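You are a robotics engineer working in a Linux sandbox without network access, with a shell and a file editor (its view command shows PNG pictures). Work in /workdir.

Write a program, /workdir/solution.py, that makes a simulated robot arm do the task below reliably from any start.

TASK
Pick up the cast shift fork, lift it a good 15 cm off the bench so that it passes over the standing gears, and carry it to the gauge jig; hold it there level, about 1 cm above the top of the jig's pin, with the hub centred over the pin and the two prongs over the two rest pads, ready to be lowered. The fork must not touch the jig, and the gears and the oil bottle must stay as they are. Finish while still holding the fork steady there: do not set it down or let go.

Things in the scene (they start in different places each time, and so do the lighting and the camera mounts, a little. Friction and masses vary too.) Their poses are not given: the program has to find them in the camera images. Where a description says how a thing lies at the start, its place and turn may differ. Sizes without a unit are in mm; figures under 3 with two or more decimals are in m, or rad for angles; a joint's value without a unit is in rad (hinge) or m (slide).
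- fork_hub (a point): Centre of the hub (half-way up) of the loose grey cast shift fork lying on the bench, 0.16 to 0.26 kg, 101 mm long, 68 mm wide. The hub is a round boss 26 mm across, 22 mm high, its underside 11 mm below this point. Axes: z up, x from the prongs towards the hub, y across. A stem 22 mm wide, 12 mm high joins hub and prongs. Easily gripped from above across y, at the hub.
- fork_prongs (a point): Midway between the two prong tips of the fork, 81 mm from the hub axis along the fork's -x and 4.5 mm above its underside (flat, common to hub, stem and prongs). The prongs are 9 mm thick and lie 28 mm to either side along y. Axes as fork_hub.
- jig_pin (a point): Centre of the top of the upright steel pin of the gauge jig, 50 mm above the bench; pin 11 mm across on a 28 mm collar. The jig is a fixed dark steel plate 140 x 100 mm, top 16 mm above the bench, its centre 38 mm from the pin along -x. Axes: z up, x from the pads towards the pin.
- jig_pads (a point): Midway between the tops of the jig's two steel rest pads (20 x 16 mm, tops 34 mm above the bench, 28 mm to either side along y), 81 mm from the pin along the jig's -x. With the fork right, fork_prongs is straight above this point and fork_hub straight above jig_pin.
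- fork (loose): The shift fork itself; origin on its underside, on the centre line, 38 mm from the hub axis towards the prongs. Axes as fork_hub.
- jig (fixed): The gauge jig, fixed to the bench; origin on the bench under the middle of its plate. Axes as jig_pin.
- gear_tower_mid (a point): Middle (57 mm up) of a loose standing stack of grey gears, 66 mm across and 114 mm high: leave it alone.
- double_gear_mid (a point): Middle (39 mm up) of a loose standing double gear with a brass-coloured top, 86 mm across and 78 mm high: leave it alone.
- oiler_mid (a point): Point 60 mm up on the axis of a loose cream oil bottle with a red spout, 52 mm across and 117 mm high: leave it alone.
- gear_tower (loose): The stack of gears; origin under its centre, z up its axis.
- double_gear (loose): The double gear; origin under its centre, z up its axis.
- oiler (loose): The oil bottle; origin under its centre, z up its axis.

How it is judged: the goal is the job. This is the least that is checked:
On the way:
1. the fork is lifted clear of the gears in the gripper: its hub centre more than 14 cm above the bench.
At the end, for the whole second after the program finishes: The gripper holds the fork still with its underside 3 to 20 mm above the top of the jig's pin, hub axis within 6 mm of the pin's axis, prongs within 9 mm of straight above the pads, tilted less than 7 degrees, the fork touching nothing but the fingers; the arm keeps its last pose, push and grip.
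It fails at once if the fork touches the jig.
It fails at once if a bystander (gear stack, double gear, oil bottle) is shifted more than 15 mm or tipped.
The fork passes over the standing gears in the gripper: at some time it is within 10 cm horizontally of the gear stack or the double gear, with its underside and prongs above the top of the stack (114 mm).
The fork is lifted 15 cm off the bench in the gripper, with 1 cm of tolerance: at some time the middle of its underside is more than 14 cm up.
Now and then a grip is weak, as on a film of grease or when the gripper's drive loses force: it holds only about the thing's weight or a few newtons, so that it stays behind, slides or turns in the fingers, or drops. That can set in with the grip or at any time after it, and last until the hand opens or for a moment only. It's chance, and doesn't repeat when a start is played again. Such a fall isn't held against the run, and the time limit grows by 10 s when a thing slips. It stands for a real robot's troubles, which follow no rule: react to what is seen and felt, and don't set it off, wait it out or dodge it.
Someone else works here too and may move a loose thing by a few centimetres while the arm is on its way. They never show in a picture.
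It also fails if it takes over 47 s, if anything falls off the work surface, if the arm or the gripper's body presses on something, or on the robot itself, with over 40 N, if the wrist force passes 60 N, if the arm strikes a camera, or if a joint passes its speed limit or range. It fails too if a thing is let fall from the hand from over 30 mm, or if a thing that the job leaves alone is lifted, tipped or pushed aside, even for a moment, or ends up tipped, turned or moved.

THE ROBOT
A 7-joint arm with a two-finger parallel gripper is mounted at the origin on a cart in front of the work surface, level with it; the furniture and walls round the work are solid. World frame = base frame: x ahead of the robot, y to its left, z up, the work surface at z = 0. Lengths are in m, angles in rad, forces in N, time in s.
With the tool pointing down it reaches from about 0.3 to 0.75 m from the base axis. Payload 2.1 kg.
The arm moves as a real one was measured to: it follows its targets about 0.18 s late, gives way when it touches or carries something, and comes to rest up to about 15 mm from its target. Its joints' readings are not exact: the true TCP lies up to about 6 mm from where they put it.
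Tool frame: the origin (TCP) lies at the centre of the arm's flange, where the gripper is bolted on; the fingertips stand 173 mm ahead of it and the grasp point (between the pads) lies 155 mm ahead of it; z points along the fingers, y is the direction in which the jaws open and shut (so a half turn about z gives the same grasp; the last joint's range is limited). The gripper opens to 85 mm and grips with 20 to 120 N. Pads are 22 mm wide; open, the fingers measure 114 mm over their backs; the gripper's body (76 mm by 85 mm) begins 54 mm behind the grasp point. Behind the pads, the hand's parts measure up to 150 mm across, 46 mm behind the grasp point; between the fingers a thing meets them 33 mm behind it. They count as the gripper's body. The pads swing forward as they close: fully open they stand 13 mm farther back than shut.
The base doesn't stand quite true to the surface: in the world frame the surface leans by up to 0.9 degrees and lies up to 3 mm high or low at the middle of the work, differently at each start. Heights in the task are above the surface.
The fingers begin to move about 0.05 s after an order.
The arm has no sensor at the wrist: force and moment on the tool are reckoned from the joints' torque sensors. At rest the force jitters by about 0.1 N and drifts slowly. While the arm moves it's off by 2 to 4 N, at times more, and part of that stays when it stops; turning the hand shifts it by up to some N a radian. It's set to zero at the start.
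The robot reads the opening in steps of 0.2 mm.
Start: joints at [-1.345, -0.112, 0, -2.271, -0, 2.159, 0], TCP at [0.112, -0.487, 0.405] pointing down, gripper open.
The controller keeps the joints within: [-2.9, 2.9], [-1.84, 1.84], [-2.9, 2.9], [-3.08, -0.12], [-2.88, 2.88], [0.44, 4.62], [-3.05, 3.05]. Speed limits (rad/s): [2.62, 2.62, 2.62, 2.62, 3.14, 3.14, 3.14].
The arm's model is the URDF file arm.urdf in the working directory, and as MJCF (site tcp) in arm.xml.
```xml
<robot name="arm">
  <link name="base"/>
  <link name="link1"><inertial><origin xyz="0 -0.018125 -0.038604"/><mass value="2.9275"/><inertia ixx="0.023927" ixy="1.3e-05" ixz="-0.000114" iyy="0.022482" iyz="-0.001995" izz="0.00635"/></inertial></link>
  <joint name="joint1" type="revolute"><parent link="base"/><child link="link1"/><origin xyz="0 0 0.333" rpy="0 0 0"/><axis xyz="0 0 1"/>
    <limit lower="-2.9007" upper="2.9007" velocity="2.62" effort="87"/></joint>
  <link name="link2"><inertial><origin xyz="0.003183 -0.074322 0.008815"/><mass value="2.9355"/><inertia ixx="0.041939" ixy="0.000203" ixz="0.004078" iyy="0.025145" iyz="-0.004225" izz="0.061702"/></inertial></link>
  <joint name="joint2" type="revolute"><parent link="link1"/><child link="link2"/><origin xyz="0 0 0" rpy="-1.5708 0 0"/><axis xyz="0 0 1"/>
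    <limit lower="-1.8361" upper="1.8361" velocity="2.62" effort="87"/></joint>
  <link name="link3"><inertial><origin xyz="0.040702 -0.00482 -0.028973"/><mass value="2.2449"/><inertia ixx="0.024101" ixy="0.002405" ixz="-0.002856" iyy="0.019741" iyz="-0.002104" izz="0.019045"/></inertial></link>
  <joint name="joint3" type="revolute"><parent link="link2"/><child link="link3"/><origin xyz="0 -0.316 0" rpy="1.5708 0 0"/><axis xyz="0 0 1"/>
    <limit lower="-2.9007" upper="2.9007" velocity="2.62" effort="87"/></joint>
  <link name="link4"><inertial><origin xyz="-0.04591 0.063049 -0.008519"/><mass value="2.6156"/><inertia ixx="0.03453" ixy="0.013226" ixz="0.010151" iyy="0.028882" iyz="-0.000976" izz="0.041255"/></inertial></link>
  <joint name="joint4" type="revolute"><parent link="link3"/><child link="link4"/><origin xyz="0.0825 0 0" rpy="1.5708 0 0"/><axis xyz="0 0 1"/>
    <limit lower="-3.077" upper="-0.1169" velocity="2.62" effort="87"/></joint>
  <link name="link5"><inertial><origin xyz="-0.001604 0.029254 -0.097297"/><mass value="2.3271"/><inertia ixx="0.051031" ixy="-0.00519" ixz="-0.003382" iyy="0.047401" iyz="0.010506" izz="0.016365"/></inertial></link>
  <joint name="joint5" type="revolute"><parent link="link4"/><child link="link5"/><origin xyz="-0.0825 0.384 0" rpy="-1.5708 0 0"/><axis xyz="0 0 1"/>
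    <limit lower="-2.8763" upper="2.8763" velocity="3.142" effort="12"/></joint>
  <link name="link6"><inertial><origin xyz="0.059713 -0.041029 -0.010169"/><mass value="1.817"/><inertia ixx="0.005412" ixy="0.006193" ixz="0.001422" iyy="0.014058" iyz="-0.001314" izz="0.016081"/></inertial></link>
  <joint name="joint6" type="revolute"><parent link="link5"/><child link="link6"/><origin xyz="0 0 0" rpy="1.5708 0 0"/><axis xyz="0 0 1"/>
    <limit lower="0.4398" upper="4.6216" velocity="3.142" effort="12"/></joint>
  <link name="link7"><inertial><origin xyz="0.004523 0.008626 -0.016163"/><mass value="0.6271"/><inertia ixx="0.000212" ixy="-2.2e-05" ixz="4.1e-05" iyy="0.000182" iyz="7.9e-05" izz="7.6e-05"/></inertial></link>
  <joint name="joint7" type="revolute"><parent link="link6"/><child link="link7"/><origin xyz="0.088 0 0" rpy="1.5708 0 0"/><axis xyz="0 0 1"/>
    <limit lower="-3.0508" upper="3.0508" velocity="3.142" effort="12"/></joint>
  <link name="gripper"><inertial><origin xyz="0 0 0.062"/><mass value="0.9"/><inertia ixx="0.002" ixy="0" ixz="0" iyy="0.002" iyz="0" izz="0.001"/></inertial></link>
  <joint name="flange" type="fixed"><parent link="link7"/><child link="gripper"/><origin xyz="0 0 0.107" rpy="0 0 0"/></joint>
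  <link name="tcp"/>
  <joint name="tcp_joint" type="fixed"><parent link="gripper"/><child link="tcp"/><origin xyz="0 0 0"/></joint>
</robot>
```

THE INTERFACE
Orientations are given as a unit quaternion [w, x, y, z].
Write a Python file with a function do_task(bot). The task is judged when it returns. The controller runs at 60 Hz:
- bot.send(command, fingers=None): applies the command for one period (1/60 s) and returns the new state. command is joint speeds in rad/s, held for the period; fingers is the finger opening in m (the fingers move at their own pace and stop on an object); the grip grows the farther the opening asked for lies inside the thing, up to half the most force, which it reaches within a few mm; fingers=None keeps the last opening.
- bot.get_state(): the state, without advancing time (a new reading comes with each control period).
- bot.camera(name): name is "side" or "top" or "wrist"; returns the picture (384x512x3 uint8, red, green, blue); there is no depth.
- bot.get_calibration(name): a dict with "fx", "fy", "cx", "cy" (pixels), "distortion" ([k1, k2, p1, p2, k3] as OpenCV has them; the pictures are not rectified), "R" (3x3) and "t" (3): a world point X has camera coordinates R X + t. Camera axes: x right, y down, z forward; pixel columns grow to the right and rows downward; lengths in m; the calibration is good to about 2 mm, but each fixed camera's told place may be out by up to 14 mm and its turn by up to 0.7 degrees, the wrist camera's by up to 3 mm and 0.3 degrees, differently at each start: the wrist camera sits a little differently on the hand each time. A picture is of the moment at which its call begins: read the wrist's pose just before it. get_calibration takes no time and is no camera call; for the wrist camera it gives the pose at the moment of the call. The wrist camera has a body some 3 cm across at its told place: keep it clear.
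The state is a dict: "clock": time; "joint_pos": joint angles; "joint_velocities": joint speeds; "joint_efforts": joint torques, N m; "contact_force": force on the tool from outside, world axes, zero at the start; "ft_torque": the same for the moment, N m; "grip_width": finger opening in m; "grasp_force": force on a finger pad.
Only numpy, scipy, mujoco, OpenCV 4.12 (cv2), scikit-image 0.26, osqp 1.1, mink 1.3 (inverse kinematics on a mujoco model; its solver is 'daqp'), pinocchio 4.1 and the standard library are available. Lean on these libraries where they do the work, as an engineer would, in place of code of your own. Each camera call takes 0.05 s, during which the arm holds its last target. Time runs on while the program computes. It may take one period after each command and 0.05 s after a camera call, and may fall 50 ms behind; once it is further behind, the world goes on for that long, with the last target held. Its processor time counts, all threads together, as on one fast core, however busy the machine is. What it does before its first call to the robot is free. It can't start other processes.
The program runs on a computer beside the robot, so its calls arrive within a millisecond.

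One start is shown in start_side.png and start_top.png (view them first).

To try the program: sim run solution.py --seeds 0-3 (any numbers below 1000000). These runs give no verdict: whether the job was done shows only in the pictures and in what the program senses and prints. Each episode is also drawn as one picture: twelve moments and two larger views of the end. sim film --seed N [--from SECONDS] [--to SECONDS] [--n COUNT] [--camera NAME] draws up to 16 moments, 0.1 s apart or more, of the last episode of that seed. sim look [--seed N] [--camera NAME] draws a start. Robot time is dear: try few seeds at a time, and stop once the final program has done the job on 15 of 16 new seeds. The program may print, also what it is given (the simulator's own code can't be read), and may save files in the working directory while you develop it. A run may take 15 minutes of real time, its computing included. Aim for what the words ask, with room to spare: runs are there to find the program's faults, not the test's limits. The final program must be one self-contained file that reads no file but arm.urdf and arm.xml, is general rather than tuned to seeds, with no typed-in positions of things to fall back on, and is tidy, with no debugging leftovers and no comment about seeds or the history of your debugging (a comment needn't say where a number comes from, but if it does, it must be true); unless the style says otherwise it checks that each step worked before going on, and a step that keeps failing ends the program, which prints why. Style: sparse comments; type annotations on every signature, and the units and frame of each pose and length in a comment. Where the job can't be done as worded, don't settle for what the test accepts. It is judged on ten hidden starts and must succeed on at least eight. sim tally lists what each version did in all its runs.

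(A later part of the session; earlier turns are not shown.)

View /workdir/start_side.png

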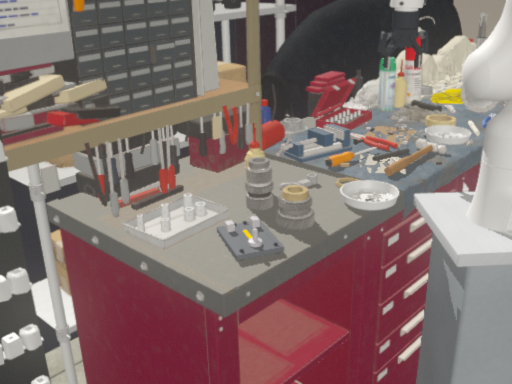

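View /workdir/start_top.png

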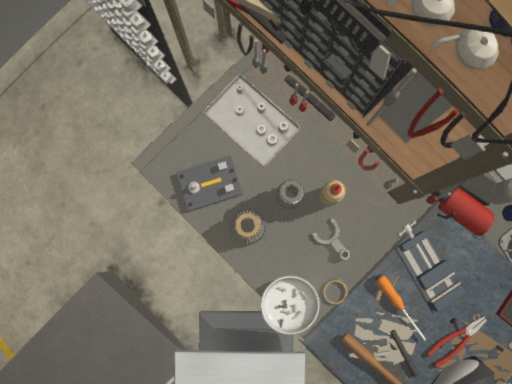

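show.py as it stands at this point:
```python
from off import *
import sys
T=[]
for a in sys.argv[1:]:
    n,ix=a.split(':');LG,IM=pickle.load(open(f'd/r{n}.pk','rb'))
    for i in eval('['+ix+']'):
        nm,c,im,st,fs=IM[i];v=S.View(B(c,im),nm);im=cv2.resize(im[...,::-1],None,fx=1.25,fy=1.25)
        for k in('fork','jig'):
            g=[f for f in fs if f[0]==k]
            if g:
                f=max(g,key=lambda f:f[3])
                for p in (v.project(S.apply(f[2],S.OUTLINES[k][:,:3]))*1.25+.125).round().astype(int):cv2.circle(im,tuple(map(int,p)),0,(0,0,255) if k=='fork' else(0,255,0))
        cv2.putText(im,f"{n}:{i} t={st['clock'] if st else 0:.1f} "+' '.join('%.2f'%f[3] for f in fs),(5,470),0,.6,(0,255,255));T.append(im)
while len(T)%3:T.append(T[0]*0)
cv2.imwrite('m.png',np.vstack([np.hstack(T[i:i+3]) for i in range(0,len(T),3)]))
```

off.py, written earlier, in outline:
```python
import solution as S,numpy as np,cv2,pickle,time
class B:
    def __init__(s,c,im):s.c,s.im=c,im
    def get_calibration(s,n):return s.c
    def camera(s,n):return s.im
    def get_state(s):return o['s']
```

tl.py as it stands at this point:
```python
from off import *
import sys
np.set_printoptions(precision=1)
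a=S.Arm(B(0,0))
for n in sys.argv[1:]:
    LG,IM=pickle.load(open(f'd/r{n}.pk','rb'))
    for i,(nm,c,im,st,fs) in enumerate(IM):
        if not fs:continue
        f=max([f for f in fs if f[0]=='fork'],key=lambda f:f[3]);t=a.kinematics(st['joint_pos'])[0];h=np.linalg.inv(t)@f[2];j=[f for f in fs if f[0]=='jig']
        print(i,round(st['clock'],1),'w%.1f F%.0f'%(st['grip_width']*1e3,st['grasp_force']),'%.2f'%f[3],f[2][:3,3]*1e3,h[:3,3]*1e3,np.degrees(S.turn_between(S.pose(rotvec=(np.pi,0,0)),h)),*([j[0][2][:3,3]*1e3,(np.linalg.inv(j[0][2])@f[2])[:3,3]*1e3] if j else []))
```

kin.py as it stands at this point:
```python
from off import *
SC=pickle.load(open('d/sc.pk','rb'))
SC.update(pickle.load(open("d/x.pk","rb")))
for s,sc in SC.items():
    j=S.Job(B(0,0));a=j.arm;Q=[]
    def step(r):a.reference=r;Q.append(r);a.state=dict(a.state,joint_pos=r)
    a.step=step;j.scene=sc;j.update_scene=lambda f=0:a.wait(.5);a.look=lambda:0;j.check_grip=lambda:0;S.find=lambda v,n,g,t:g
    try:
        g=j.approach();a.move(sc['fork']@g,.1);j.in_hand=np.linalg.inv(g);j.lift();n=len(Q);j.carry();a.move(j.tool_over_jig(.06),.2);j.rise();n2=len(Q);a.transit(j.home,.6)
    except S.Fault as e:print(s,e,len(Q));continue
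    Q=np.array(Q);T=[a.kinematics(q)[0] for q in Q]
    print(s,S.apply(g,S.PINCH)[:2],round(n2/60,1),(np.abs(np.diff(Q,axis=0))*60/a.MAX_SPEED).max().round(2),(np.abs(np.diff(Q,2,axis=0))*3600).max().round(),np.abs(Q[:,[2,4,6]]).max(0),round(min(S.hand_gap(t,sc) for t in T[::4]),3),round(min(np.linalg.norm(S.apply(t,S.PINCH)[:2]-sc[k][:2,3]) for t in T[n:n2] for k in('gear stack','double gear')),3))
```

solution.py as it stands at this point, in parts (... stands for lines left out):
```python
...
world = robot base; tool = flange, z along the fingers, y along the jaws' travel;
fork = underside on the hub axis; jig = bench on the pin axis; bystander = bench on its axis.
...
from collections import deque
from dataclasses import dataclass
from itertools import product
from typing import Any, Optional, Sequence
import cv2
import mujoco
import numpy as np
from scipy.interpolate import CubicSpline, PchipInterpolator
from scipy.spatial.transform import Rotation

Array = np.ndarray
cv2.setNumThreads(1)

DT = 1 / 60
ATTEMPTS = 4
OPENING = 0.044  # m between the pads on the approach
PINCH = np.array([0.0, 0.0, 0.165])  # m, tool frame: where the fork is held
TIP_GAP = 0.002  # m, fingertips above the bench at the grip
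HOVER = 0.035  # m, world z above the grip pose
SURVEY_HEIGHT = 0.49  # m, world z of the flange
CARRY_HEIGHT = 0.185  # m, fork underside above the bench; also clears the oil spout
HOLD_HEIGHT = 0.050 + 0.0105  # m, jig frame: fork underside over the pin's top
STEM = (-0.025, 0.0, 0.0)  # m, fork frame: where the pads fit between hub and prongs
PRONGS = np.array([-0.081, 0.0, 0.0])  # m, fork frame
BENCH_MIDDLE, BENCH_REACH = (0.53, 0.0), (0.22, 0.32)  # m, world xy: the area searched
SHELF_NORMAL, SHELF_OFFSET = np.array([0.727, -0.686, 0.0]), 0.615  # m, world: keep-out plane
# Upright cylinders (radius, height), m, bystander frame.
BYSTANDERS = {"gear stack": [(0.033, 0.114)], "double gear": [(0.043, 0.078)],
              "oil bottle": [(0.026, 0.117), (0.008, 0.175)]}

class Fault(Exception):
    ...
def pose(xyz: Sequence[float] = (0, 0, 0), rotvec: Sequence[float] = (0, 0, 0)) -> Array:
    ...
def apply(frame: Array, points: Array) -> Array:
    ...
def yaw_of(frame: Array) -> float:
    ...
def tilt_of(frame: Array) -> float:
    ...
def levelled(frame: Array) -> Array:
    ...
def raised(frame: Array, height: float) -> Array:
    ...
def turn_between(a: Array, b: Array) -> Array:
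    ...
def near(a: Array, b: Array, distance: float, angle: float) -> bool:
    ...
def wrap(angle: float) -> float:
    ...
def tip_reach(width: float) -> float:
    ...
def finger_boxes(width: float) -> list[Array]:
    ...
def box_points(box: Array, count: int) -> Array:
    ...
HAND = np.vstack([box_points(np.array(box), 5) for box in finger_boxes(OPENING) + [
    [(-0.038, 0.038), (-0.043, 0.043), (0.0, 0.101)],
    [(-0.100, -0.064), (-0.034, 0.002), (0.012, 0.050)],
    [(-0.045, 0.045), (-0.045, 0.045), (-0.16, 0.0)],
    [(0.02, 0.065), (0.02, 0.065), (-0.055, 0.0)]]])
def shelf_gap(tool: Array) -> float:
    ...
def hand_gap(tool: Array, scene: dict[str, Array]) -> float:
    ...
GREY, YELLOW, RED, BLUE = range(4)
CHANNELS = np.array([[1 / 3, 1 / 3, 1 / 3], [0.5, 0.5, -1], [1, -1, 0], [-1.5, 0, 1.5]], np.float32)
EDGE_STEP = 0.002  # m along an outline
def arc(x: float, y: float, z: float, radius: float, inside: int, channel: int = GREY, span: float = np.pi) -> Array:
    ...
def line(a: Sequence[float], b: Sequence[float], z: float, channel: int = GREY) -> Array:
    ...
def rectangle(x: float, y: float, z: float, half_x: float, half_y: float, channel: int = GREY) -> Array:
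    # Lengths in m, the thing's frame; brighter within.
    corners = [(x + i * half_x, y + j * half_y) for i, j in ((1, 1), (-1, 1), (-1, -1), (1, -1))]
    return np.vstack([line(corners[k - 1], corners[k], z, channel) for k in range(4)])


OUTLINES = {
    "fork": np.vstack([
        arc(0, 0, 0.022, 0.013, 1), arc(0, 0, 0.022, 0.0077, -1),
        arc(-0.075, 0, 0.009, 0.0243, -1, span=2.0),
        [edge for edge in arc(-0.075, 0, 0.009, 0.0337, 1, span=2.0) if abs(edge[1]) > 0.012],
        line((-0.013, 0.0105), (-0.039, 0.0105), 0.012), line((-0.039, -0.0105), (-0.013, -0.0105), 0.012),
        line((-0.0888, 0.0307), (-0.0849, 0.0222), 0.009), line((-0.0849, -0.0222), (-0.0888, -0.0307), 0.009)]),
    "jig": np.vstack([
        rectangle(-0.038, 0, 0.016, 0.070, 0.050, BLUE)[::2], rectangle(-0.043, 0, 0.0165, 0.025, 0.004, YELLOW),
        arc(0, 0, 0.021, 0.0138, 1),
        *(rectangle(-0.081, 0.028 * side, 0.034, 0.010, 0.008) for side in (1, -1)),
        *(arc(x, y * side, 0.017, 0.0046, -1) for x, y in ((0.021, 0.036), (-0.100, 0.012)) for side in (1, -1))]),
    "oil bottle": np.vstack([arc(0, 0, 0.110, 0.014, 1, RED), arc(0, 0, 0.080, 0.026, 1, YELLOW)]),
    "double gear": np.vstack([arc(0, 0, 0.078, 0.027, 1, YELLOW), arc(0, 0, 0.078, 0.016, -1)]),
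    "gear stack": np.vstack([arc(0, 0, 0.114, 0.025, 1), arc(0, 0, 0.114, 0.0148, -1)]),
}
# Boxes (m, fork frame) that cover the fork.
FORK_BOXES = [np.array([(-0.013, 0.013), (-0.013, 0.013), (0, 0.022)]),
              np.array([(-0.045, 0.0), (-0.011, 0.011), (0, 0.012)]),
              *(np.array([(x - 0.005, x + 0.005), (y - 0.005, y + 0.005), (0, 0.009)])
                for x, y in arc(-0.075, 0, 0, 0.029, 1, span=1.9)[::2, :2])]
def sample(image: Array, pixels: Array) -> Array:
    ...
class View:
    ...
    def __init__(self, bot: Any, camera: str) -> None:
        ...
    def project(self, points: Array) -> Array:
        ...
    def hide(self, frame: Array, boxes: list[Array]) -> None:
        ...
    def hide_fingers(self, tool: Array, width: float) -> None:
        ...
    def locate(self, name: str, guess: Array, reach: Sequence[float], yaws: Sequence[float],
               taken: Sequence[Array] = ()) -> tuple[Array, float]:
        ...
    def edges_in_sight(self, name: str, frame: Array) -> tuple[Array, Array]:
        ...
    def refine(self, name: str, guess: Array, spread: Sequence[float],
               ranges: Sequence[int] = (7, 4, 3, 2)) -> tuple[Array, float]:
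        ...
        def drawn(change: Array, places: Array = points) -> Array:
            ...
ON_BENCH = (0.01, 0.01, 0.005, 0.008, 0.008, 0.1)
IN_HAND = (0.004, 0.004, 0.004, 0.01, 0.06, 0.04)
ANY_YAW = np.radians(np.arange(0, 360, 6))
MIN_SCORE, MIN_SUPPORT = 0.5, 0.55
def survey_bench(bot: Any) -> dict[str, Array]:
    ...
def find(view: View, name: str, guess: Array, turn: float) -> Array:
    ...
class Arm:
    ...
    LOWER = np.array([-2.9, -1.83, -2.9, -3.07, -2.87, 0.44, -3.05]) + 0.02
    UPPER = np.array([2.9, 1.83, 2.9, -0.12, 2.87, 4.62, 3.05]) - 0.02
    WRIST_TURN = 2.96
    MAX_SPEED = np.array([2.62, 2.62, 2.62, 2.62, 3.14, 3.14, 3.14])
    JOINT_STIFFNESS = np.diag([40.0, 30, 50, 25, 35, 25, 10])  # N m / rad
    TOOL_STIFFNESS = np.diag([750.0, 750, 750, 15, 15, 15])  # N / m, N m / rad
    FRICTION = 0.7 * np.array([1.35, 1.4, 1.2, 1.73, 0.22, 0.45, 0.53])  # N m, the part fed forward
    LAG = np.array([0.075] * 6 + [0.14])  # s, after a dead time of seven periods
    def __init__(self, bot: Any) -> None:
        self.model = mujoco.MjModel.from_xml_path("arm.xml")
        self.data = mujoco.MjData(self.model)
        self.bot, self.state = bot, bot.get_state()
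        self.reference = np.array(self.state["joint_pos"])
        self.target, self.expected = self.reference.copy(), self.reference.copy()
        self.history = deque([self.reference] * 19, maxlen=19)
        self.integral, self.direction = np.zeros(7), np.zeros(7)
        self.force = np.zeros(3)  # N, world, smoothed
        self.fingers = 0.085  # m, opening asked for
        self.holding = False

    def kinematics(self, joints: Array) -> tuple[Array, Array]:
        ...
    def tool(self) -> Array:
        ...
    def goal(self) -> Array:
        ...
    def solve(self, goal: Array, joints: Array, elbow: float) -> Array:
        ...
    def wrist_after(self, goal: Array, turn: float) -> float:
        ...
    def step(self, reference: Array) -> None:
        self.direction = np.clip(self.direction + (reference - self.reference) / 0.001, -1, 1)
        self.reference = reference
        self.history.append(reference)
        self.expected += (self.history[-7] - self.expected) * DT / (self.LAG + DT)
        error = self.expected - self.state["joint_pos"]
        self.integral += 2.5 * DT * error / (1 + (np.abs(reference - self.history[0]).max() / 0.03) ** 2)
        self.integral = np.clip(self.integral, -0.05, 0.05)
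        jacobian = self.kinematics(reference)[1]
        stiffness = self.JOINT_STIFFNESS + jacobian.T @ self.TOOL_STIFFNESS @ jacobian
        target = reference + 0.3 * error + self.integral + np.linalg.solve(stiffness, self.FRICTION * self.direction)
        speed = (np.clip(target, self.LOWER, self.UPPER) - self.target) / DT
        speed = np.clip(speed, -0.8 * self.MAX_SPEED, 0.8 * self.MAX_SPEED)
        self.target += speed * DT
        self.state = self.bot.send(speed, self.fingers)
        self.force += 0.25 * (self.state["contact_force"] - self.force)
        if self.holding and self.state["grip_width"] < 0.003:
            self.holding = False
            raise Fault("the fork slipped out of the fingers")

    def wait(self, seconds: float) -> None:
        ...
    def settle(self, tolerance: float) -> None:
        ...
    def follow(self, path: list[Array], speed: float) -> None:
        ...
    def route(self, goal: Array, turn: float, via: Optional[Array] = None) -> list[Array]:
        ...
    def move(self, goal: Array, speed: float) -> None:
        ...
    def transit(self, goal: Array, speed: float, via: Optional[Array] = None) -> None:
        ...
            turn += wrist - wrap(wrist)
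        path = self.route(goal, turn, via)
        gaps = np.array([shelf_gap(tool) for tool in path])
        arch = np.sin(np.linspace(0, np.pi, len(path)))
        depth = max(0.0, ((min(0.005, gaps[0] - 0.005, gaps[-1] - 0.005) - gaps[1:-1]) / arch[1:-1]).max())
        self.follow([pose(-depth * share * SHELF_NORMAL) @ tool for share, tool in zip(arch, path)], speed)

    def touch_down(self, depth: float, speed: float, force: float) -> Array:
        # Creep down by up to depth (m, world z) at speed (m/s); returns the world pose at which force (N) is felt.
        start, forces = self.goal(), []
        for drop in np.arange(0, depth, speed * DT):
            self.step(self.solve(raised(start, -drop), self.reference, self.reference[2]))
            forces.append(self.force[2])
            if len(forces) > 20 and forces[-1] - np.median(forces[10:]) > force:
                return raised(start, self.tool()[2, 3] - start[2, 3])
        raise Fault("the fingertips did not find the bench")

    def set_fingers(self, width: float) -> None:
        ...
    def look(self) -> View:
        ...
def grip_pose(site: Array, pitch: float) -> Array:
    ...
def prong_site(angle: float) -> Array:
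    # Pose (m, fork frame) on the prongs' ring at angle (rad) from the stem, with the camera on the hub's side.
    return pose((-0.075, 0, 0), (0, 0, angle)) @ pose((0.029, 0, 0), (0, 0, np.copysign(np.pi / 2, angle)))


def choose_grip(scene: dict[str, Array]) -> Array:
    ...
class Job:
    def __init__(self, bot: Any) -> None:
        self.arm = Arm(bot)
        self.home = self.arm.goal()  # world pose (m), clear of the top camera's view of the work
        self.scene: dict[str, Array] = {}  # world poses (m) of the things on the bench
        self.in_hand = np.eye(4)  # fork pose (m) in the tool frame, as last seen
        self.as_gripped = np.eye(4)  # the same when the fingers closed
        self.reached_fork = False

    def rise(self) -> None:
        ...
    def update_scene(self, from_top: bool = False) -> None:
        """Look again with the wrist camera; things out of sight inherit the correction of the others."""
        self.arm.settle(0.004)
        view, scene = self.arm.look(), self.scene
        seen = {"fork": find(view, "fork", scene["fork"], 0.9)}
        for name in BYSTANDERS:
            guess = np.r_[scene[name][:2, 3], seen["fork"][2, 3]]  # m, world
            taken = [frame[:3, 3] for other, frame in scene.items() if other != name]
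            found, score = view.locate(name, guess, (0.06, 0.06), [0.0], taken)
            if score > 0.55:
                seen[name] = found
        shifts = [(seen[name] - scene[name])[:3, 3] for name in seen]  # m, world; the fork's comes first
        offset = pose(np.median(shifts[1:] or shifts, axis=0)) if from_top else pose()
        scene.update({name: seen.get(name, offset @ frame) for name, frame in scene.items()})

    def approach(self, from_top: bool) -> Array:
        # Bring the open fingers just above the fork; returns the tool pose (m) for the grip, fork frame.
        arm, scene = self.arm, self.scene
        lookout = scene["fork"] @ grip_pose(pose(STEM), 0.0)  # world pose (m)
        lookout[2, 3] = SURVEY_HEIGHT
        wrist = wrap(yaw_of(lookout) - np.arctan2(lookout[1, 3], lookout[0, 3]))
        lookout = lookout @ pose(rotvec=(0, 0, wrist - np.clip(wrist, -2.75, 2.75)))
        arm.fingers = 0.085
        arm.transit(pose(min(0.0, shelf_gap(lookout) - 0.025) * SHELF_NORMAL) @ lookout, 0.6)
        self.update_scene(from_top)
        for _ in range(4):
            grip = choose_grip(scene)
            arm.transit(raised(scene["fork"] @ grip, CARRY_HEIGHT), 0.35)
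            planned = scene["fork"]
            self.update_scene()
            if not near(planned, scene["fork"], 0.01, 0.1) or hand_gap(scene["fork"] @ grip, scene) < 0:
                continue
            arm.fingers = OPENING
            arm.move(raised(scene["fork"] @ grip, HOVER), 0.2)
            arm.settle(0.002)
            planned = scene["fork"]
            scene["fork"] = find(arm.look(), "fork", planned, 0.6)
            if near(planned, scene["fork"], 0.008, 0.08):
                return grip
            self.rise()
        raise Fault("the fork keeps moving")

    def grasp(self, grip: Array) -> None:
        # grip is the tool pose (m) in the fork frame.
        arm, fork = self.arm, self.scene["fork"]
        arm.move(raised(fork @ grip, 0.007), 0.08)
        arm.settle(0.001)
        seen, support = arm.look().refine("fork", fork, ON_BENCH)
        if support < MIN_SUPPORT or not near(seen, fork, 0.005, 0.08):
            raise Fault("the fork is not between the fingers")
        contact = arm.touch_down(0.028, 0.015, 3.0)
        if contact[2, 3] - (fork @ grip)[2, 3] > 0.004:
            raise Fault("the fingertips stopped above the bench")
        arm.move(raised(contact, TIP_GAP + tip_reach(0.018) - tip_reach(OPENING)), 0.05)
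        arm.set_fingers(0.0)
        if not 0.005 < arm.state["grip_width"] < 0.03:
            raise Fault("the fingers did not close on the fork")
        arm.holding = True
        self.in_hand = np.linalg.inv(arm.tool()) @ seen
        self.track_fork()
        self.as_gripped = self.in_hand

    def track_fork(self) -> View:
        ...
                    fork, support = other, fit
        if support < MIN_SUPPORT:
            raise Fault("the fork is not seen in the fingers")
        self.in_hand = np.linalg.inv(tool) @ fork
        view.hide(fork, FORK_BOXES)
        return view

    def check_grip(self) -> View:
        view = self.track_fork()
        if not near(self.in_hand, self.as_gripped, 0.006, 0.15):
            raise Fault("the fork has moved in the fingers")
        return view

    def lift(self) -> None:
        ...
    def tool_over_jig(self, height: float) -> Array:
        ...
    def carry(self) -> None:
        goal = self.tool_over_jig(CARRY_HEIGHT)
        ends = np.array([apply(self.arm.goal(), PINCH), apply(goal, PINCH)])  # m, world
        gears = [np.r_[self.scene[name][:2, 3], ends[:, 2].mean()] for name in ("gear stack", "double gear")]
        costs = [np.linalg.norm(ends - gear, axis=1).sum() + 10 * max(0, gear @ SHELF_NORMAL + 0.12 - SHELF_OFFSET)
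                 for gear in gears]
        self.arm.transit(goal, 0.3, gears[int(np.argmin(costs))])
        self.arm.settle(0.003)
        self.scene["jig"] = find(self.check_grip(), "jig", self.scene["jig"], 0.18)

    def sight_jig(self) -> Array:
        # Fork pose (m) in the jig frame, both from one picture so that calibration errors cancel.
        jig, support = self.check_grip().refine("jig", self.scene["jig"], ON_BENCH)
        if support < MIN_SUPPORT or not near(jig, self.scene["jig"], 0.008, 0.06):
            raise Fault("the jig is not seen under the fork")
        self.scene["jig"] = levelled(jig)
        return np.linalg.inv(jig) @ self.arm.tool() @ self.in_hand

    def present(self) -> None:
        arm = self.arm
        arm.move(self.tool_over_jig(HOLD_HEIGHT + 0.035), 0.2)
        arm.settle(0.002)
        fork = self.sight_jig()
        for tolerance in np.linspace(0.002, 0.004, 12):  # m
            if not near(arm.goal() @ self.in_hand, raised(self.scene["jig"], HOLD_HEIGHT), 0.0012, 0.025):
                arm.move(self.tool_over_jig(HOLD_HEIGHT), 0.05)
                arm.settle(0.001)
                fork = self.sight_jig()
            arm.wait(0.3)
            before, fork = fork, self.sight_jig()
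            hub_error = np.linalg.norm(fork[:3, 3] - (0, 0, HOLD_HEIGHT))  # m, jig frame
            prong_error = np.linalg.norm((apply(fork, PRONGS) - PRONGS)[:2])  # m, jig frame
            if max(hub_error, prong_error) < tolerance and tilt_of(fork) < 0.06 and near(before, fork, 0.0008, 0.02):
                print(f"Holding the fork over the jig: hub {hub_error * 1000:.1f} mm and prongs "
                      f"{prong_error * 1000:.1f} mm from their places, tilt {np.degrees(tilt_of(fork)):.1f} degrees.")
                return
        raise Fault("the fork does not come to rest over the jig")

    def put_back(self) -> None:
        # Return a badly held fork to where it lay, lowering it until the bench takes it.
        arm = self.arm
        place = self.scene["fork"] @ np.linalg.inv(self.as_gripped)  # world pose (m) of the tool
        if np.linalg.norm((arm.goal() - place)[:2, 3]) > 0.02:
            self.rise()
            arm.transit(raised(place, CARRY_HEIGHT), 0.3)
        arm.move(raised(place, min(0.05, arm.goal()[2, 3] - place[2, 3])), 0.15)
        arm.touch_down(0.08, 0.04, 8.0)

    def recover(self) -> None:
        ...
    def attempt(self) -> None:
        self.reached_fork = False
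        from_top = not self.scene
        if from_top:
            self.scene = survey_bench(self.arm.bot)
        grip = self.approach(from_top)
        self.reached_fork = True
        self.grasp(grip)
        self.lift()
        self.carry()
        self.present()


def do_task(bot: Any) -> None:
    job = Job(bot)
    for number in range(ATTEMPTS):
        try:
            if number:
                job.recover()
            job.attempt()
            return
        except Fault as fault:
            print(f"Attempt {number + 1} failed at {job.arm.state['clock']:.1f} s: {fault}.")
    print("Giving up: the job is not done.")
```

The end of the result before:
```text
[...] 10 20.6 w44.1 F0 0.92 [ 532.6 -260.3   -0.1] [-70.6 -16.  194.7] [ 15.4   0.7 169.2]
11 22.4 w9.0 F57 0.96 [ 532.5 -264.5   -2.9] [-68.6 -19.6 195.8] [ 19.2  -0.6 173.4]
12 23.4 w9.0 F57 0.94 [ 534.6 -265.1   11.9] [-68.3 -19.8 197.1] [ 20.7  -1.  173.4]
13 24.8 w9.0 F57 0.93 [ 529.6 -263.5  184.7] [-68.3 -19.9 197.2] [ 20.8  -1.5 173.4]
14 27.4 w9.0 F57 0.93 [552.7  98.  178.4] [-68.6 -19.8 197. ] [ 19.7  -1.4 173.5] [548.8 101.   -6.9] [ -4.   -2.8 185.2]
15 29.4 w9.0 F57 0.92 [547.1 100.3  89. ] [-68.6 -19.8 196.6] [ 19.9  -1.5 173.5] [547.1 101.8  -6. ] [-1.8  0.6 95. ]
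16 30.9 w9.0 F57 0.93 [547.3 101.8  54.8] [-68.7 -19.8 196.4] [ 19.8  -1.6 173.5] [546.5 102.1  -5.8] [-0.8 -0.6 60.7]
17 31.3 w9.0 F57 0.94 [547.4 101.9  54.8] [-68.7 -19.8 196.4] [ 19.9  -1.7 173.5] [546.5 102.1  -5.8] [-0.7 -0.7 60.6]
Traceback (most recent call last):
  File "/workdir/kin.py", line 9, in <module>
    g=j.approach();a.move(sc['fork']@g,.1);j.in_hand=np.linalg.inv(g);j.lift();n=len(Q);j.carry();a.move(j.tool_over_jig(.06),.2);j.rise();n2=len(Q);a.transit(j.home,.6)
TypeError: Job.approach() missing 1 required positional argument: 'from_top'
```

```bash
cd /workdir; python3 show.py 16351:4,5,6,11,12,17; python3 - <<'E'
from off import *
import glob
a=S.Arm(B(0,0));LG,IM=pickle.load(open('d/r16351.pk','rb'))
for s in LG[::4]:
    if 8.2<s['clock']<10.3:print(round(s['clock'],2),a.kinematics(s['joint_pos'])[0][:3,3],round(s['grip_width']*1e3,1),round(s['grasp_force']),s['contact_force'].round(1))
O=S.OUTLINES['fork'].copy();D=[pickle.load(open(f,'rb'))[1] for f in glob.glob('d/r*.pk')]
for sc,dx in((1,0),(1,.001),(.985,0),(.992,.001)):
    o2=O.copy();o2[:,:2]*=sc;o2[o2[:,2]<.01,0]+=dx;S.OUTLINES['fork']=o2;r=[]
    for IM in D:
        k=[i for i,m in enumerate(IM) if m[4] and m[3]['grasp_force']>5][0]-1;z=[]
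        for i in(1,k-2,k):
            nm,c,im,st,fs=IM[i];v=S.View(B(c,im),nm);v.hide_fingers(a.kinematics(st['joint_pos'])[0],st['grip_width']);f,u=v.refine('fork',fs[0][2],(.01,.01,.05,.008,.008,.1),(3,2,2));z.append(f[2,3]*1e3)
        r.append((z[2]-z[0],z[2]-z[1],u))
    print(sc,dx,np.mean(r,0),np.std(r,0))
r=[]
for IM in D:
    z=[f[2][2,3] for m in IM for f in m[4] if f[0]=='jig'];r.append((z[-1]-z[0])*1e3)
print('jig',np.mean(r),np.std(r))
E
```

View /workdir/m.png

```text
8.25 [ 0.4578 -0.2683  0.1796] 44.1 0 [ 4.1  2.7 -0.3]
8.32 [ 0.458  -0.2685  0.1781] 44.1 0 [ 4.   2.1 -0.1]
8.38 [ 0.4582 -0.2686  0.1765] 44.1 9 [-2.4  5.3 15.7]
8.45 [ 0.4582 -0.2686  0.1767] 44.1 4 [-1.5  5.9  7.8]
8.52 [ 0.4583 -0.2686  0.1767] 44.1 4 [-1.8  5.7  7.7]
8.58 [ 0.4582 -0.2686  0.1767] 44.1 4 [-1.5  5.4  7.6]
8.65 [ 0.4582 -0.2686  0.1766] 44.1 4 [-0.2  5.   7. ]
8.72 [ 0.4582 -0.2686  0.1767] 44.1 3 [0.1 4.8 6. ]
8.78 [ 0.4582 -0.2686  0.1767] 44.1 3 [0.5 4.7 4.8]
8.85 [ 0.4582 -0.2686  0.1768] 44.1 2 [0.6 4.7 3.6]
8.92 [ 0.4582 -0.2686  0.1768] 44.1 2 [1.  4.5 2.5]
8.98 [ 0.4582 -0.2686  0.1768] 44.1 1 [2.3 3.7 0.9]
9.05 [ 0.4583 -0.2686  0.1768] 44.1 0 [ 3.   3.3 -0. ]
9.12 [ 0.4584 -0.2689  0.1771] 40.4 1 [4.6 0.5 1.6]
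9.18 [ 0.4585 -0.2693  0.1781] 30.6 0 [3.2 1.6 0.2]
9.25 [ 0.4586 -0.2694  0.1786] 20.6 0 [ 3.4  1.7 -0.2]
9.32 [ 0.4586 -0.2694  0.1788] 10.9 26 [2.5 5.2 6.6]
9.38 [ 0.4587 -0.2695  0.1793] 9.0 60 [ 3.2  2.  -2. ]
9.45 [ 0.4587 -0.2695  0.1793] 9.0 61 [ 2.8  2.1 -2.2]
9.57 [ 0.4586 -0.2694  0.1793] 9.0 64 [ 3.2  1.9 -0.1]
9.63 [ 0.4586 -0.2694  0.1792] 11.8 6 [ 3.6  2.5 -0.4]
9.7 [ 0.4586 -0.2694  0.1792] 11.8 5 [ 3.6  2.4 -0.5]
9.77 [ 0.4586 -0.2694  0.1792] 12.1 5 [ 3.6  2.7 -0.6]
9.83 [ 0.4586 -0.2694  0.1794] 12.1 4 [ 3.7  2.2 -0.5]
9.9 [ 0.4586 -0.2694  0.18  ] 12.1 4 [ 3.2  1.9 -1.2]
9.97 [ 0.4587 -0.2695  0.1817] 12.1 3 [ 4.4  2.6 -1.5]
10.03 [ 0.4589 -0.2696  0.1844] 11.6 3 [ 3.8  2.7 -0.5]
10.1 [ 0.4592 -0.2698  0.1882] 5.6 0 [ 3.5  3.  -0. ]
10.17 [ 0.4595 -0.27    0.1922] 0.0 0 [ 3.7  2.3 -0.7]
10.23 [ 0.4597 -0.2701  0.1954] 6.0 0 [ 4.9  3.  -0. ]
1 0 [6.6006 3.946  0.9428] [1.549  0.9982 0.0329]
1 0.001 [4.9484 2.7472 0.9472] [1.4965 0.9819 0.0247]
0.985 0 [2.1271 1.2874 0.9427] [1.4969 1.0779 0.0309]
0.992 0.001 [2.4513 1.4295 0.9442] [1.4687 1.0617 0.0276]
jig -0.24262232433688394 0.7807846945326742
```

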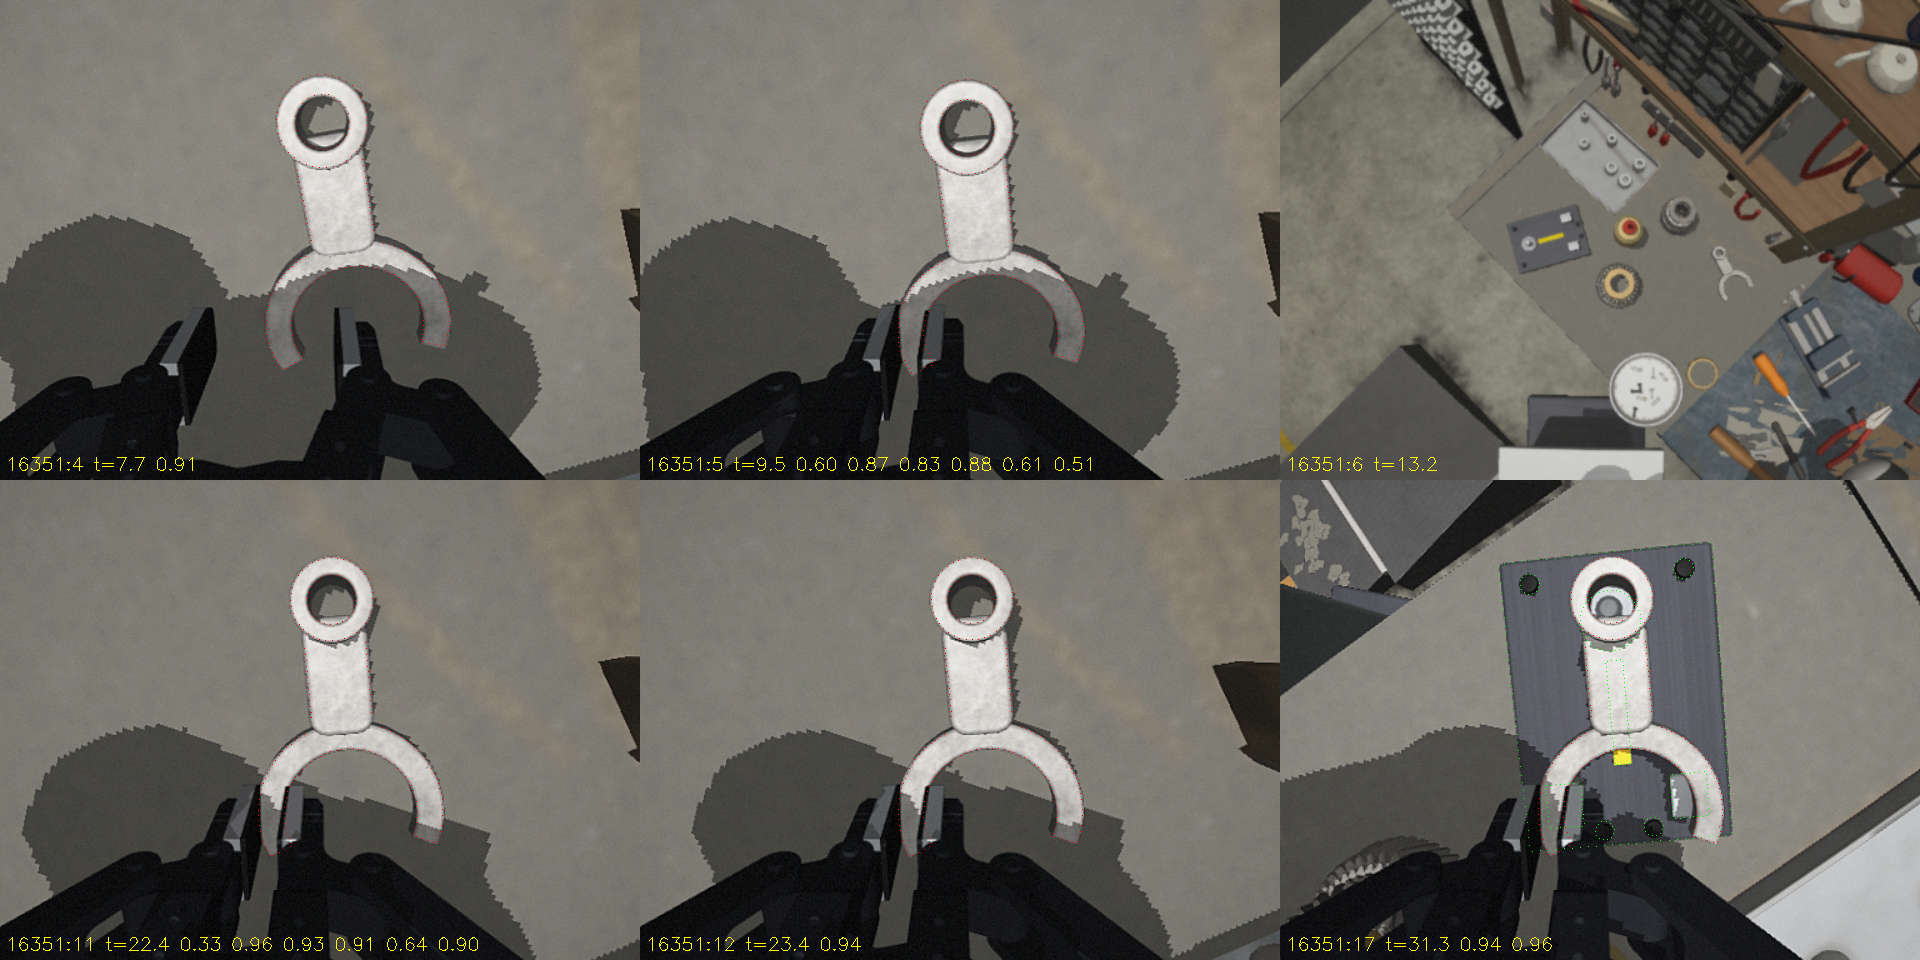

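```bash
cd /workdir; python3 - <<'E'
s=open('solution.py').read()
def R(a,b,n=1):
    global s
    assert s.count(a)==n,(a,s.count(a))
    s=s.replace(a,b)
a=s.index("        arc(0, 0, 0.022, 0.013, 1)");b=s.index('    "jig": np.vstack')
s=s[:a]+'''        arc(0, 0, 0.022, 0.01275, 1), arc(0, 0, 0.022, 0.00755, -1),
        arc(RING_X, 0, 0.009, 0.0238, -1, span=2.0),
        [edge for edge in arc(RING_X, 0, 0.009, 0.033, 1, span=2.0) if abs(edge[1]) > 0.012],
        line((-0.013, 0.0103), (-0.038, 0.0103), 0.012), line((-0.038, -0.0103), (-0.013, -0.0103), 0.012),
        line((-0.087, 0.0301), (-0.0832, 0.0218), 0.009), line((-0.0832, -0.0218), (-0.087, -0.0301), 0.009)]),
'''+s[b:]
R("arc(-0.075, 0, 0, 0.029","arc(RING_X, 0, 0, RING_RADIUS");R("pose((-0.075, 0, 0), (0, 0, angle)) @ pose((0.029,","pose((RING_X, 0, 0), (0, 0, angle)) @ pose((RING_RADIUS,")
R("PRONGS = np","RING_X, RING_RADIUS = -0.0735, 0.0285  # m, fork frame: the arc that forms the prongs\nPRONGS = np")
R('''        self.holding = False

    def kinematics''','''        self.holding = False  # whether the grip is watched
        self.weak_time = 0.0  # s for which the grip has been weak

    def kinematics''')
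R('''        if self.holding and self.state["grip_width"] < 0.003:
            self.holding = False
            raise Fault("the fork slipped out of the fingers")
''','''        self.weak_time = self.weak_time + DT if self.holding and self.state["grasp_force"] < 20 else 0.0
        if self.holding and self.state["grip_width"] < EMPTY:
            raise Fault("the fork slipped out of the fingers")
        if self.weak_time > 0.25:
            raise Fault("the grip has lost its force")
''')
R("if not 0.005 <","if not EMPTY <");R("PINCH = np","EMPTY = 0.004  # m: below this opening nothing is between the pads\nPINCH = np")
R('''        self.reached_fork = False

    def rise''','''        self.grip: Optional[Array] = None  # tool pose (m) in the fork frame, once the hand has reached the fork

    def rise''')
a=s.index("            arm.fingers = OPENING\n");b=s.index("    def grasp(")
s=s[:a]+'''            if self.hover(grip):
                return grip
        raise Fault("the fork keeps moving")

    def hover(self, grip: Array) -> bool:
        """Look from just above the grip, and back off if the fork no longer lies there."""
        # grip is the tool pose (m) in the fork frame.
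        arm, planned = self.arm, self.scene["fork"]
        arm.fingers = OPENING
        arm.move(raised(planned @ grip, HOVER), 0.2)
        arm.settle(0.002)
        fork = self.scene["fork"] = find(arm.look(), "fork", planned, np.pi)
        if near(planned, fork, 0.012, 0.12) and hand_gap(fork @ grip, self.scene) > -0.003:
            return True
        self.rise()
        return False

'''+s[b:]
R('scene["fork"], 0.9)','scene["fork"], np.pi)')
a=s.index("    def check_grip(");b=s.index("    def lift(")
s=s[:a]+'''    def check_grip(self, at_jig: bool = False) -> View:
        """At the jig the hand may make up for a small turn of the fork, if there is room."""
        view = self.track_fork()
        slip = np.linalg.norm(apply(self.in_hand @ np.linalg.inv(self.as_gripped), PINCH) - PINCH)  # m, tool frame
        turn = np.linalg.norm(turn_between(self.as_gripped, self.in_hand))
        can_level = at_jig and turn < 0.35 and hand_gap(self.tool_over_jig(HOLD_HEIGHT), self.scene) > 0.004
        if slip > 0.005 or (turn > 0.12 and not can_level):
            raise Fault("the fork has moved in the fingers")
        return view

'''+s[b:]
R("find(self.check_grip()","find(self.check_grip(at_jig=True)");R("self.check_grip().refine","self.check_grip(at_jig=True).refine")
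a=s.index("    def put_back(");b=s.index("def do_task")
s=s[:a]+'''    def over_pickup(self) -> bool:
        if self.grip is None:
            return False
        offset = apply(self.arm.goal(), PINCH) - apply(self.scene["fork"] @ self.grip, PINCH)  # m, world
        return bool(np.linalg.norm(offset[:2]) < 0.01)

    def put_back(self) -> None:
        """Return a badly held fork to where it lay, lowering it until the bench takes it."""
        arm, place = self.arm, self.scene["fork"] @ self.grip  # world pose (m) of the tool
        if not self.over_pickup():
            self.rise()
            arm.transit(raised(place, CARRY_HEIGHT), 0.3)
        if arm.state["grip_width"] > EMPTY:
            arm.move(raised(place, min(0.06, arm.goal()[2, 3] - place[2, 3])), 0.2)
        if arm.state["grip_width"] < EMPTY:
            self.rise()
            raise Fault("it slipped out of the fingers")
        arm.touch_down(arm.goal()[2, 3] - place[2, 3] + 0.003, 0.05, 8.0)

    def recover(self) -> None:
        arm = self.arm
        held, arm.holding = arm.holding and arm.state["grip_width"] > EMPTY, False
        if held:
            try:
                self.put_back()
            except Fault as fault:
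                print(f"While putting the fork back, {fault}.")
                if arm.state["grip_width"] > EMPTY and apply(arm.tool(), PINCH)[2] > 0.07:
                    arm.holding = True
                    raise Fault("the fork cannot be set down safely") from fault
        arm.set_fingers(OPENING)
        if not self.over_pickup():
            self.scene, self.grip = {}, None
            self.rise()
            arm.transit(self.home, 0.6)

    def attempt(self) -> None:
        grip, self.grip = self.grip, None
        if grip is None:
            self.scene = survey_bench(self.arm.bot)
            grip = self.approach(from_top=True)
        elif apply(self.arm.goal(), PINCH)[2] > 0.06 or not self.hover(grip):
            self.rise()
            grip = self.approach(from_top=False)
        self.grip = grip
        self.grasp(grip)
        self.lift()
        self.carry()
        self.present()


'''+s[b:]
R("force: float) -> Array:","force: float) -> Optional[Array]:");R('''        raise Fault("the fingertips did not find the bench")''',"        return None")
R('''        if contact[2, 3] - (fork @ grip)[2, 3] > 0.004:
            raise Fault("the fingertips stopped above the bench")''','''        if contact is None or contact[2, 3] - (fork @ grip)[2, 3] > 0.003:
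            raise Fault("the fingertips did not find the bench beside the fork")''')
R("        arm.holding = True\n        self.in_hand =","        arm.holding = True\n        self.in_hand =")
R('''            if max(hub_error, prong_error) < tolerance and tilt_of(fork) < 0.06 and near(before, fork, 0.0008, 0.02):''','''            steady = near(before, fork, 0.0008, 0.02) and arm.weak_time == 0
            if steady and max(hub_error, prong_error) < tolerance and tilt_of(fork) < 0.06:''')
R("arm.move(raised(fork @ grip, 0.007), 0.08)","arm.move(raised(fork @ grip, 0.006), 0.08)")
open('solution.py','w').write(s)
h=open('hook.txt').read().replace("round((z-r[2,3])*1e3,1)","r is not None and round((z-r[2,3])*1e3,1)");open('hook.txt','w').write(h)
E
sed -i 's/j.approach()/j.approach(0)/' kin.py; python3 kin.py
cat solution.py hook.txt > dbg.py
sed "s/r=s.b.send(\*a);/r=s.b.send(*a);r=dict(r,grasp_force=4.) if 16.5<r['clock']<17 else r;/" dbg.py > inj.py; sim run inj.py --seeds 36,37; python3 tl.py 76443
```

```text
seed 36: ran (37.65 s, 0.62 s of it while the program computed)
  peaks (forces smoothed over 0.04 s; joint_speed as a share of its limit): {'wrist_N': 6.96, 'joint_speed': 0.6}
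  printed:
    d/r76443.pk
    grip [-25.   -0.   10.2] -0.0 55
    touch 9.0 12.8
    Attempt 1 failed at 16.8 s: the grip has lost its force.
    touch False 62.5
    touch 8.9 13.5
    Holding the fork over the jig: hub 2.1 mm and prongs 2.1 mm from their places, tilt 0.7 degrees.
    f0.97 f0.91 f0.88 f0.89 f0.86 f0.86 f0.93 f0.97 j0.97 f0.98 j0.97 f0.92 f0.89 f0.86 f0.86 f0.95 f0.95 j0.99 f0.97 j0.97 f0.96 j0.93 f0.97 j0.93 f0.97 j0.95
seed 37: ran (36.88 s, 0.53 s of it while the program computed)
  peaks (forces smoothed over 0.04 s; joint_speed as a share of its limit): {'wrist_N': 19.17, 'joint_speed': 0.59}
  printed:
    d/r16351.pk
    grip [-68.6  28.1  10.2] -0.0 18
    touch 7.9 11.3
    Attempt 1 failed at 16.8 s: the grip has lost its force.
    touch False 62.5
    touch 8.0 13.3
    Holding the fork over the jig: hub 1.3 mm and prongs 1.3 mm from their places, tilt 0.5 degrees.
    f0.89 f0.98 f0.93 f0.90 f0.84 f0.85 f0.85 f0.90 j0.99 f0.92 j0.95 f0.94 f0.90 f0.91 f0.87 f0.83 f0.86 j0.99 f0.88 j0.96 f0.90 j0.91 f0.89 j0.92
seed 36 drawn, picture: /workdir/pics/film_21_36.png
seed 37 drawn, picture: /workdir/pics/film_21_37.png
2 run
1 2.6 w84.9 F0 0.97 [620.8  53.6   1.8] [ 39.7  -2.4 484.3] [-0.   0.2 -2.8]
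2 3.9 w84.9 F0 0.91 [618.7  55.4   2.1] [ 20.8  -2.6 360. ] [-0.  -0.4 -0.3]
3 5.5 w44.1 F0 0.88 [616.1  57.3   2.7] [ 24.1  -3.2 210. ] [-0.  -0.2 -0. ]
4 7.4 w44.1 F0 0.89 [615.7  57.7   2.7] [ 25.1  -0.5 180.1] [-0.2 -0.2  0.1]
5 9.3 w19.7 F63 0.86 [615.4  58.2   2.7] [ 22.9  -0.5 175.5] [-0.4 -0.1  0. ]
6 10.3 w19.7 F62 0.86 [614.8  58.   19. ] [ 22.9  -0.5 175.5] [-0.6 -0.2  0.1]
7 11.8 w19.7 F62 0.93 [610.4  57.5 191.3] [ 22.7  -0.4 175.5] [-0.8 -0.8  0.3]
8 14.2 w19.7 F62 0.97 [ 543.7 -126.4  184.6] [ 23.   -0.6 175.5] [-0.9 -0.1  0.1] [ 535.3 -116.9    0.1] [-11.   -8.5 184.3]
9 15.5 w19.7 F62 0.98 [ 533.9 -116.1   95.4] [ 23.   -0.5 175.5] [-0.9 -0.2  0.2] [ 534.1 -115.     0.5] [-2.3 -0.1 94.9]
10 22.8 w44.1 F0 0.92 [612.4  56.5   2.7] [ 21.9   0.8 211.9] [-0.1 -0.1 -0.1]
11 24.7 w44.1 F0 0.89 [611.7  56.8   2.8] [ 22.7   0.1 180.2] [-0.3 -0.4 -0.1]
12 26.7 w19.7 F63 0.86 [611.6  55.6   2.8] [ 25.   -0.5 175.3] [-0.4  0.   0.3]
13 27.6 w19.7 F62 0.86 [614.1  57.   19. ] [ 25.   -0.4 175.3] [-0.5 -0.1  0.4]
14 29.1 w19.7 F62 0.95 [609.   56.1 191.7] [ 24.8  -0.4 175.3] [-0.6 -0.6  0.5]
15 31.5 w19.7 F62 0.95 [ 535.9 -115.8  183.2] [ 25.2  -0.4 175.4] [-0.7  0.   0.4] [ 535.2 -116.6    2.4] [  1.2  -0.3 180.8]
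16 33.3 w19.7 F62 0.97 [ 533.7 -115.2   98.2] [ 25.2  -0.4 175.4] [-0.7 -0.   0.4] [ 534.  -115.     0.5] [-1.1 -0.  97.7]
17 35.6 w19.7 F62 0.96 [ 535.4 -115.1   61.6] [ 25.2  -0.4 175.5] [-0.8 -0.   0.5] [ 533.5 -114.2    0.7] [-1.7 -1.7 60.9]
18 36.0 w19.7 F62 0.97 [ 535.4 -115.1   61.6] [ 25.3  -0.3 175.5] [-0.9 -0.   0.5] [ 533.6 -114.2    0.7] [-1.7 -1.7 60.9]
19 36.3 w19.7 F62 0.97 [ 534.9 -115.    61. ] [ 25.2  -0.3 175.5] [-0.9 -0.1  0.5] [ 533.5 -114.2    0.6] [-1.7 -1.3 60.4]
Traceback (most recent call last):
  File "/workdir/kin.py", line 9, in <module>
    g=j.approach(0);a.move(sc['fork']@g,.1);j.in_hand=np.linalg.inv(g);j.lift();n=len(Q);j.carry();a.move(j.tool_over_jig(.06),.2);j.rise();n2=len(Q);a.transit(j.home,.6)
                                                                                         ~~~~~~~^^
  File "/workdir/solution.py", line 688, in carry
    self.scene["jig"] = find(self.check_grip(at_jig=True), "jig", self.scene["jig"], 0.18)
                             ~~~~~~~~~~~~~~~^^^^^^^^^^^^^
TypeError: <lambda>() got an unexpected keyword argument 'at_jig'
```

```bash
cd /workdir; sed -i 's/+ 0.003, 0.05, 8.0)/+ 0.003, 0.035, 8.0)\n        arm.wait(0.2)/' solution.py; sed -i 's/check_grip=lambda:/check_grip=lambda **k:/' kin.py; python3 kin.py; sim run solution.py --seeds 100-107 | grep -v drawn
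```

```text
1 [-0.025 -0.   ] 11.9 0.59 8.0 [0.     0.0008 1.8275] 0.014 0.0
2 [-0.025 -0.   ] 12.2 0.68 9.0 [0.     0.0008 1.7082] 0.013 0.001
3 [-0.025 -0.   ] 13.0 0.68 9.0 [0.    0.001 2.603] 0.008 0.001
4 [-0.025 -0.   ] 12.8 0.68 9.0 [0.     0.0009 2.132 ] 0.061 0.001
5 [-0.025 -0.   ] 11.9 0.61 6.0 [0.     0.0006 1.3447] 0.036 0.002
6 [-0.025 -0.   ] 11.8 0.67 9.0 [0.     0.0009 1.9976] 0.023 0.001
7 [-0.0255 -0.    ] 11.7 0.62 7.0 [0.     0.478  1.5162] 0.015 0.0
8 [-0.025 -0.   ] 12.4 0.68 9.0 [0.     0.0011 2.4031] 0.053 0.002
9 [ 0. -0.] 12.3 0.68 29.0 [0.4073 0.3786 2.96  ] 0.006 0.001
10 [ 0.0005 -0.    ] 11.5 0.62 8.0 [0.     0.3184 1.4811] 0.007 0.001
11 [-0.025 -0.   ] 12.5 0.67 9.0 [0.     0.0009 1.7817] 0.036 0.0
12 [-0.0255 -0.    ] 11.6 0.61 7.0 [0.     0.3143 1.4962] 0.025 0.001
13 [-0.025 -0.   ] 12.1 0.68 8.0 [0.     0.0006 1.265 ] 0.008 0.002
14 [-0.025 -0.   ] 11.8 0.62 9.0 [0.     0.0008 1.7791] 0.012 0.001
15 [-0.025 -0.   ] 13.2 0.68 9.0 [0.     0.001  2.6117] 0.023 0.0
16 [-0.0686  0.0281] 13.0 0.68 9.0 [0.    0.001 2.75 ] 0.042 0.0
17 [-0.025 -0.   ] 12.7 0.68 9.0 [0.     0.0009 2.0147] 0.029 0.001
18 [-0.025 -0.   ] 11.8 0.68 9.0 [0.     0.0006 1.3206] 0.011 0.002
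19 [ 0. -0.] 12.5 0.67 9.0 [0.     0.0009 2.1816] 0.015 0.002
20 [-0.025 -0.   ] 13.5 0.68 9.0 [0.2572 0.2359 2.96  ] 0.031 0.001
21 [-0.025 -0.   ] 11.9 0.68 9.0 [0.0428 0.0368 2.8326] 0.034 0.0
22 [-0.025 -0.   ] 13.3 0.68 9.0 [0.2644 0.2329 2.96  ] 0.021 0.0
23 [-0.025 -0.   ] 13.3 0.68 9.0 [0.1546 0.1489 2.8799] 0.02 0.001
24 [-0.0686  0.0281] 13.0 0.67 9.0 [0.     0.0009 2.6963] 0.019 0.001
25 [-0.025 -0.   ] 12.4 0.68 9.0 [0.     0.0009 1.9375] 0.023 0.001
26 [-0.025 -0.   ] 13.4 0.68 9.0 [0.     0.001  2.5986] 0.023 0.0
27 [-0.025 -0.   ] 11.8 0.64 8.0 [0.     0.0006 1.3483] 0.047 0.001
28 [-0.0255 -0.    ] 12.9 0.68 9.0 [0.    0.267 2.488] 0.007 0.001
29 [-0.025 -0.   ] 11.8 0.67 9.0 [0.     0.0008 1.7741] 0.02 0.001
30 [-0.025 -0.   ] 12.3 0.68 9.0 [0.     0.001  2.2683] 0.022 0.001
76756 [-0.0686  0.0281] 13.2 0.68 9.0 [0.     0.0009 2.314 ] 0.021 0.002
16351 [-0.0686  0.0281] 12.8 0.67 9.0 [0.     0.0008 2.187 ] 0.008 0.001
45820 [-0.0686 -0.0281] 13.3 0.68 16.0 [0.     0.0009 2.3698] 0.017 0.001
20646 [-0.025 -0.   ] 12.0 0.68 9.0 [0.     0.001  2.1887] 0.024 0.001
87279 [-0.0686  0.0281] 13.0 0.67 9.0 [0.     0.0007 2.7672] 0.017 0.0
seed 100: ran (30.76 s, 0.56 s of it while the program computed)
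  peaks (forces smoothed over 0.04 s; joint_speed as a share of its limit): {'wrist_N': 6.09, 'joint_speed': 0.55}
  printed:
    Attempt 1 failed at 9.9 s: the grip has lost its force.
    While putting the fork back, it slipped out of the fingers.
    Holding the fork over the jig: hub 1.3 mm and prongs 1.0 mm from their places, tilt 0.8 degrees.
seed 101: ran (19.56 s, 0.59 s of it while the program computed)
  peaks (forces smoothed over 0.04 s; joint_speed as a share of its limit): {'wrist_N': 8.31, 'joint_speed': 0.49}
  printed:
    Holding the fork over the jig: hub 1.0 mm and prongs 0.9 mm from their places, tilt 0.5 degrees.
seed 102: ran (19.62 s, 0.55 s of it while the program computed)
  peaks (forces smoothed over 0.04 s; joint_speed as a share of its limit): {'wrist_N': 7.23, 'joint_speed': 0.59}; upsets: ['fork was moved 26 mm at 3.4 s']
  printed:
    Holding the fork over the jig: hub 1.1 mm and prongs 0.8 mm from their places, tilt 0.2 degrees.
seed 103: ran (21.1 s, 0.53 s of it while the program computed)
  peaks (forces smoothed over 0.04 s; joint_speed as a share of its limit): {'wrist_N': 5.67, 'joint_speed': 0.61}; upsets: ['fork was moved 18 mm at 3.4 s']
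  printed:
    Holding the fork over the jig: hub 1.7 mm and prongs 1.5 mm from their places, tilt 0.7 degrees.
seed 104: ran (19.6 s, 0.55 s of it while the program computed)
  peaks (forces smoothed over 0.04 s; joint_speed as a share of its limit): {'wrist_N': 5.27, 'joint_speed': 0.64}
  printed:
    Holding the fork over the jig: hub 0.8 mm and prongs 0.7 mm from their places, tilt 0.2 degrees.
seed 105: ran (21.33 s, 0.58 s of it while the program computed)
  peaks (forces smoothed over 0.04 s; joint_speed as a share of its limit): {'wrist_N': 5.86, 'joint_speed': 0.58}; upsets: ['fork was moved 29 mm at 3.5 s']
  printed:
    Holding the fork over the jig: hub 1.7 mm and prongs 1.8 mm from their places, tilt 1.0 degrees.
seed 106: ran (19.48 s, 0.58 s of it while the program computed)
  peaks (forces smoothed over 0.04 s; joint_speed as a share of its limit): {'wrist_N': 6.37, 'joint_speed': 0.55}
  printed:
    Holding the fork over the jig: hub 1.7 mm and prongs 1.5 mm from their places, tilt 0.4 degrees.
seed 107: ran (20.95 s, 0.57 s of it while the program computed)
  peaks (forces smoothed over 0.04 s; joint_speed as a share of its limit): {'wrist_N': 6.49, 'joint_speed': 0.56}
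  printed:
    Holding the fork over the jig: hub 0.6 mm and prongs 0.6 mm from their places, tilt 1.0 degrees.
8 run
```

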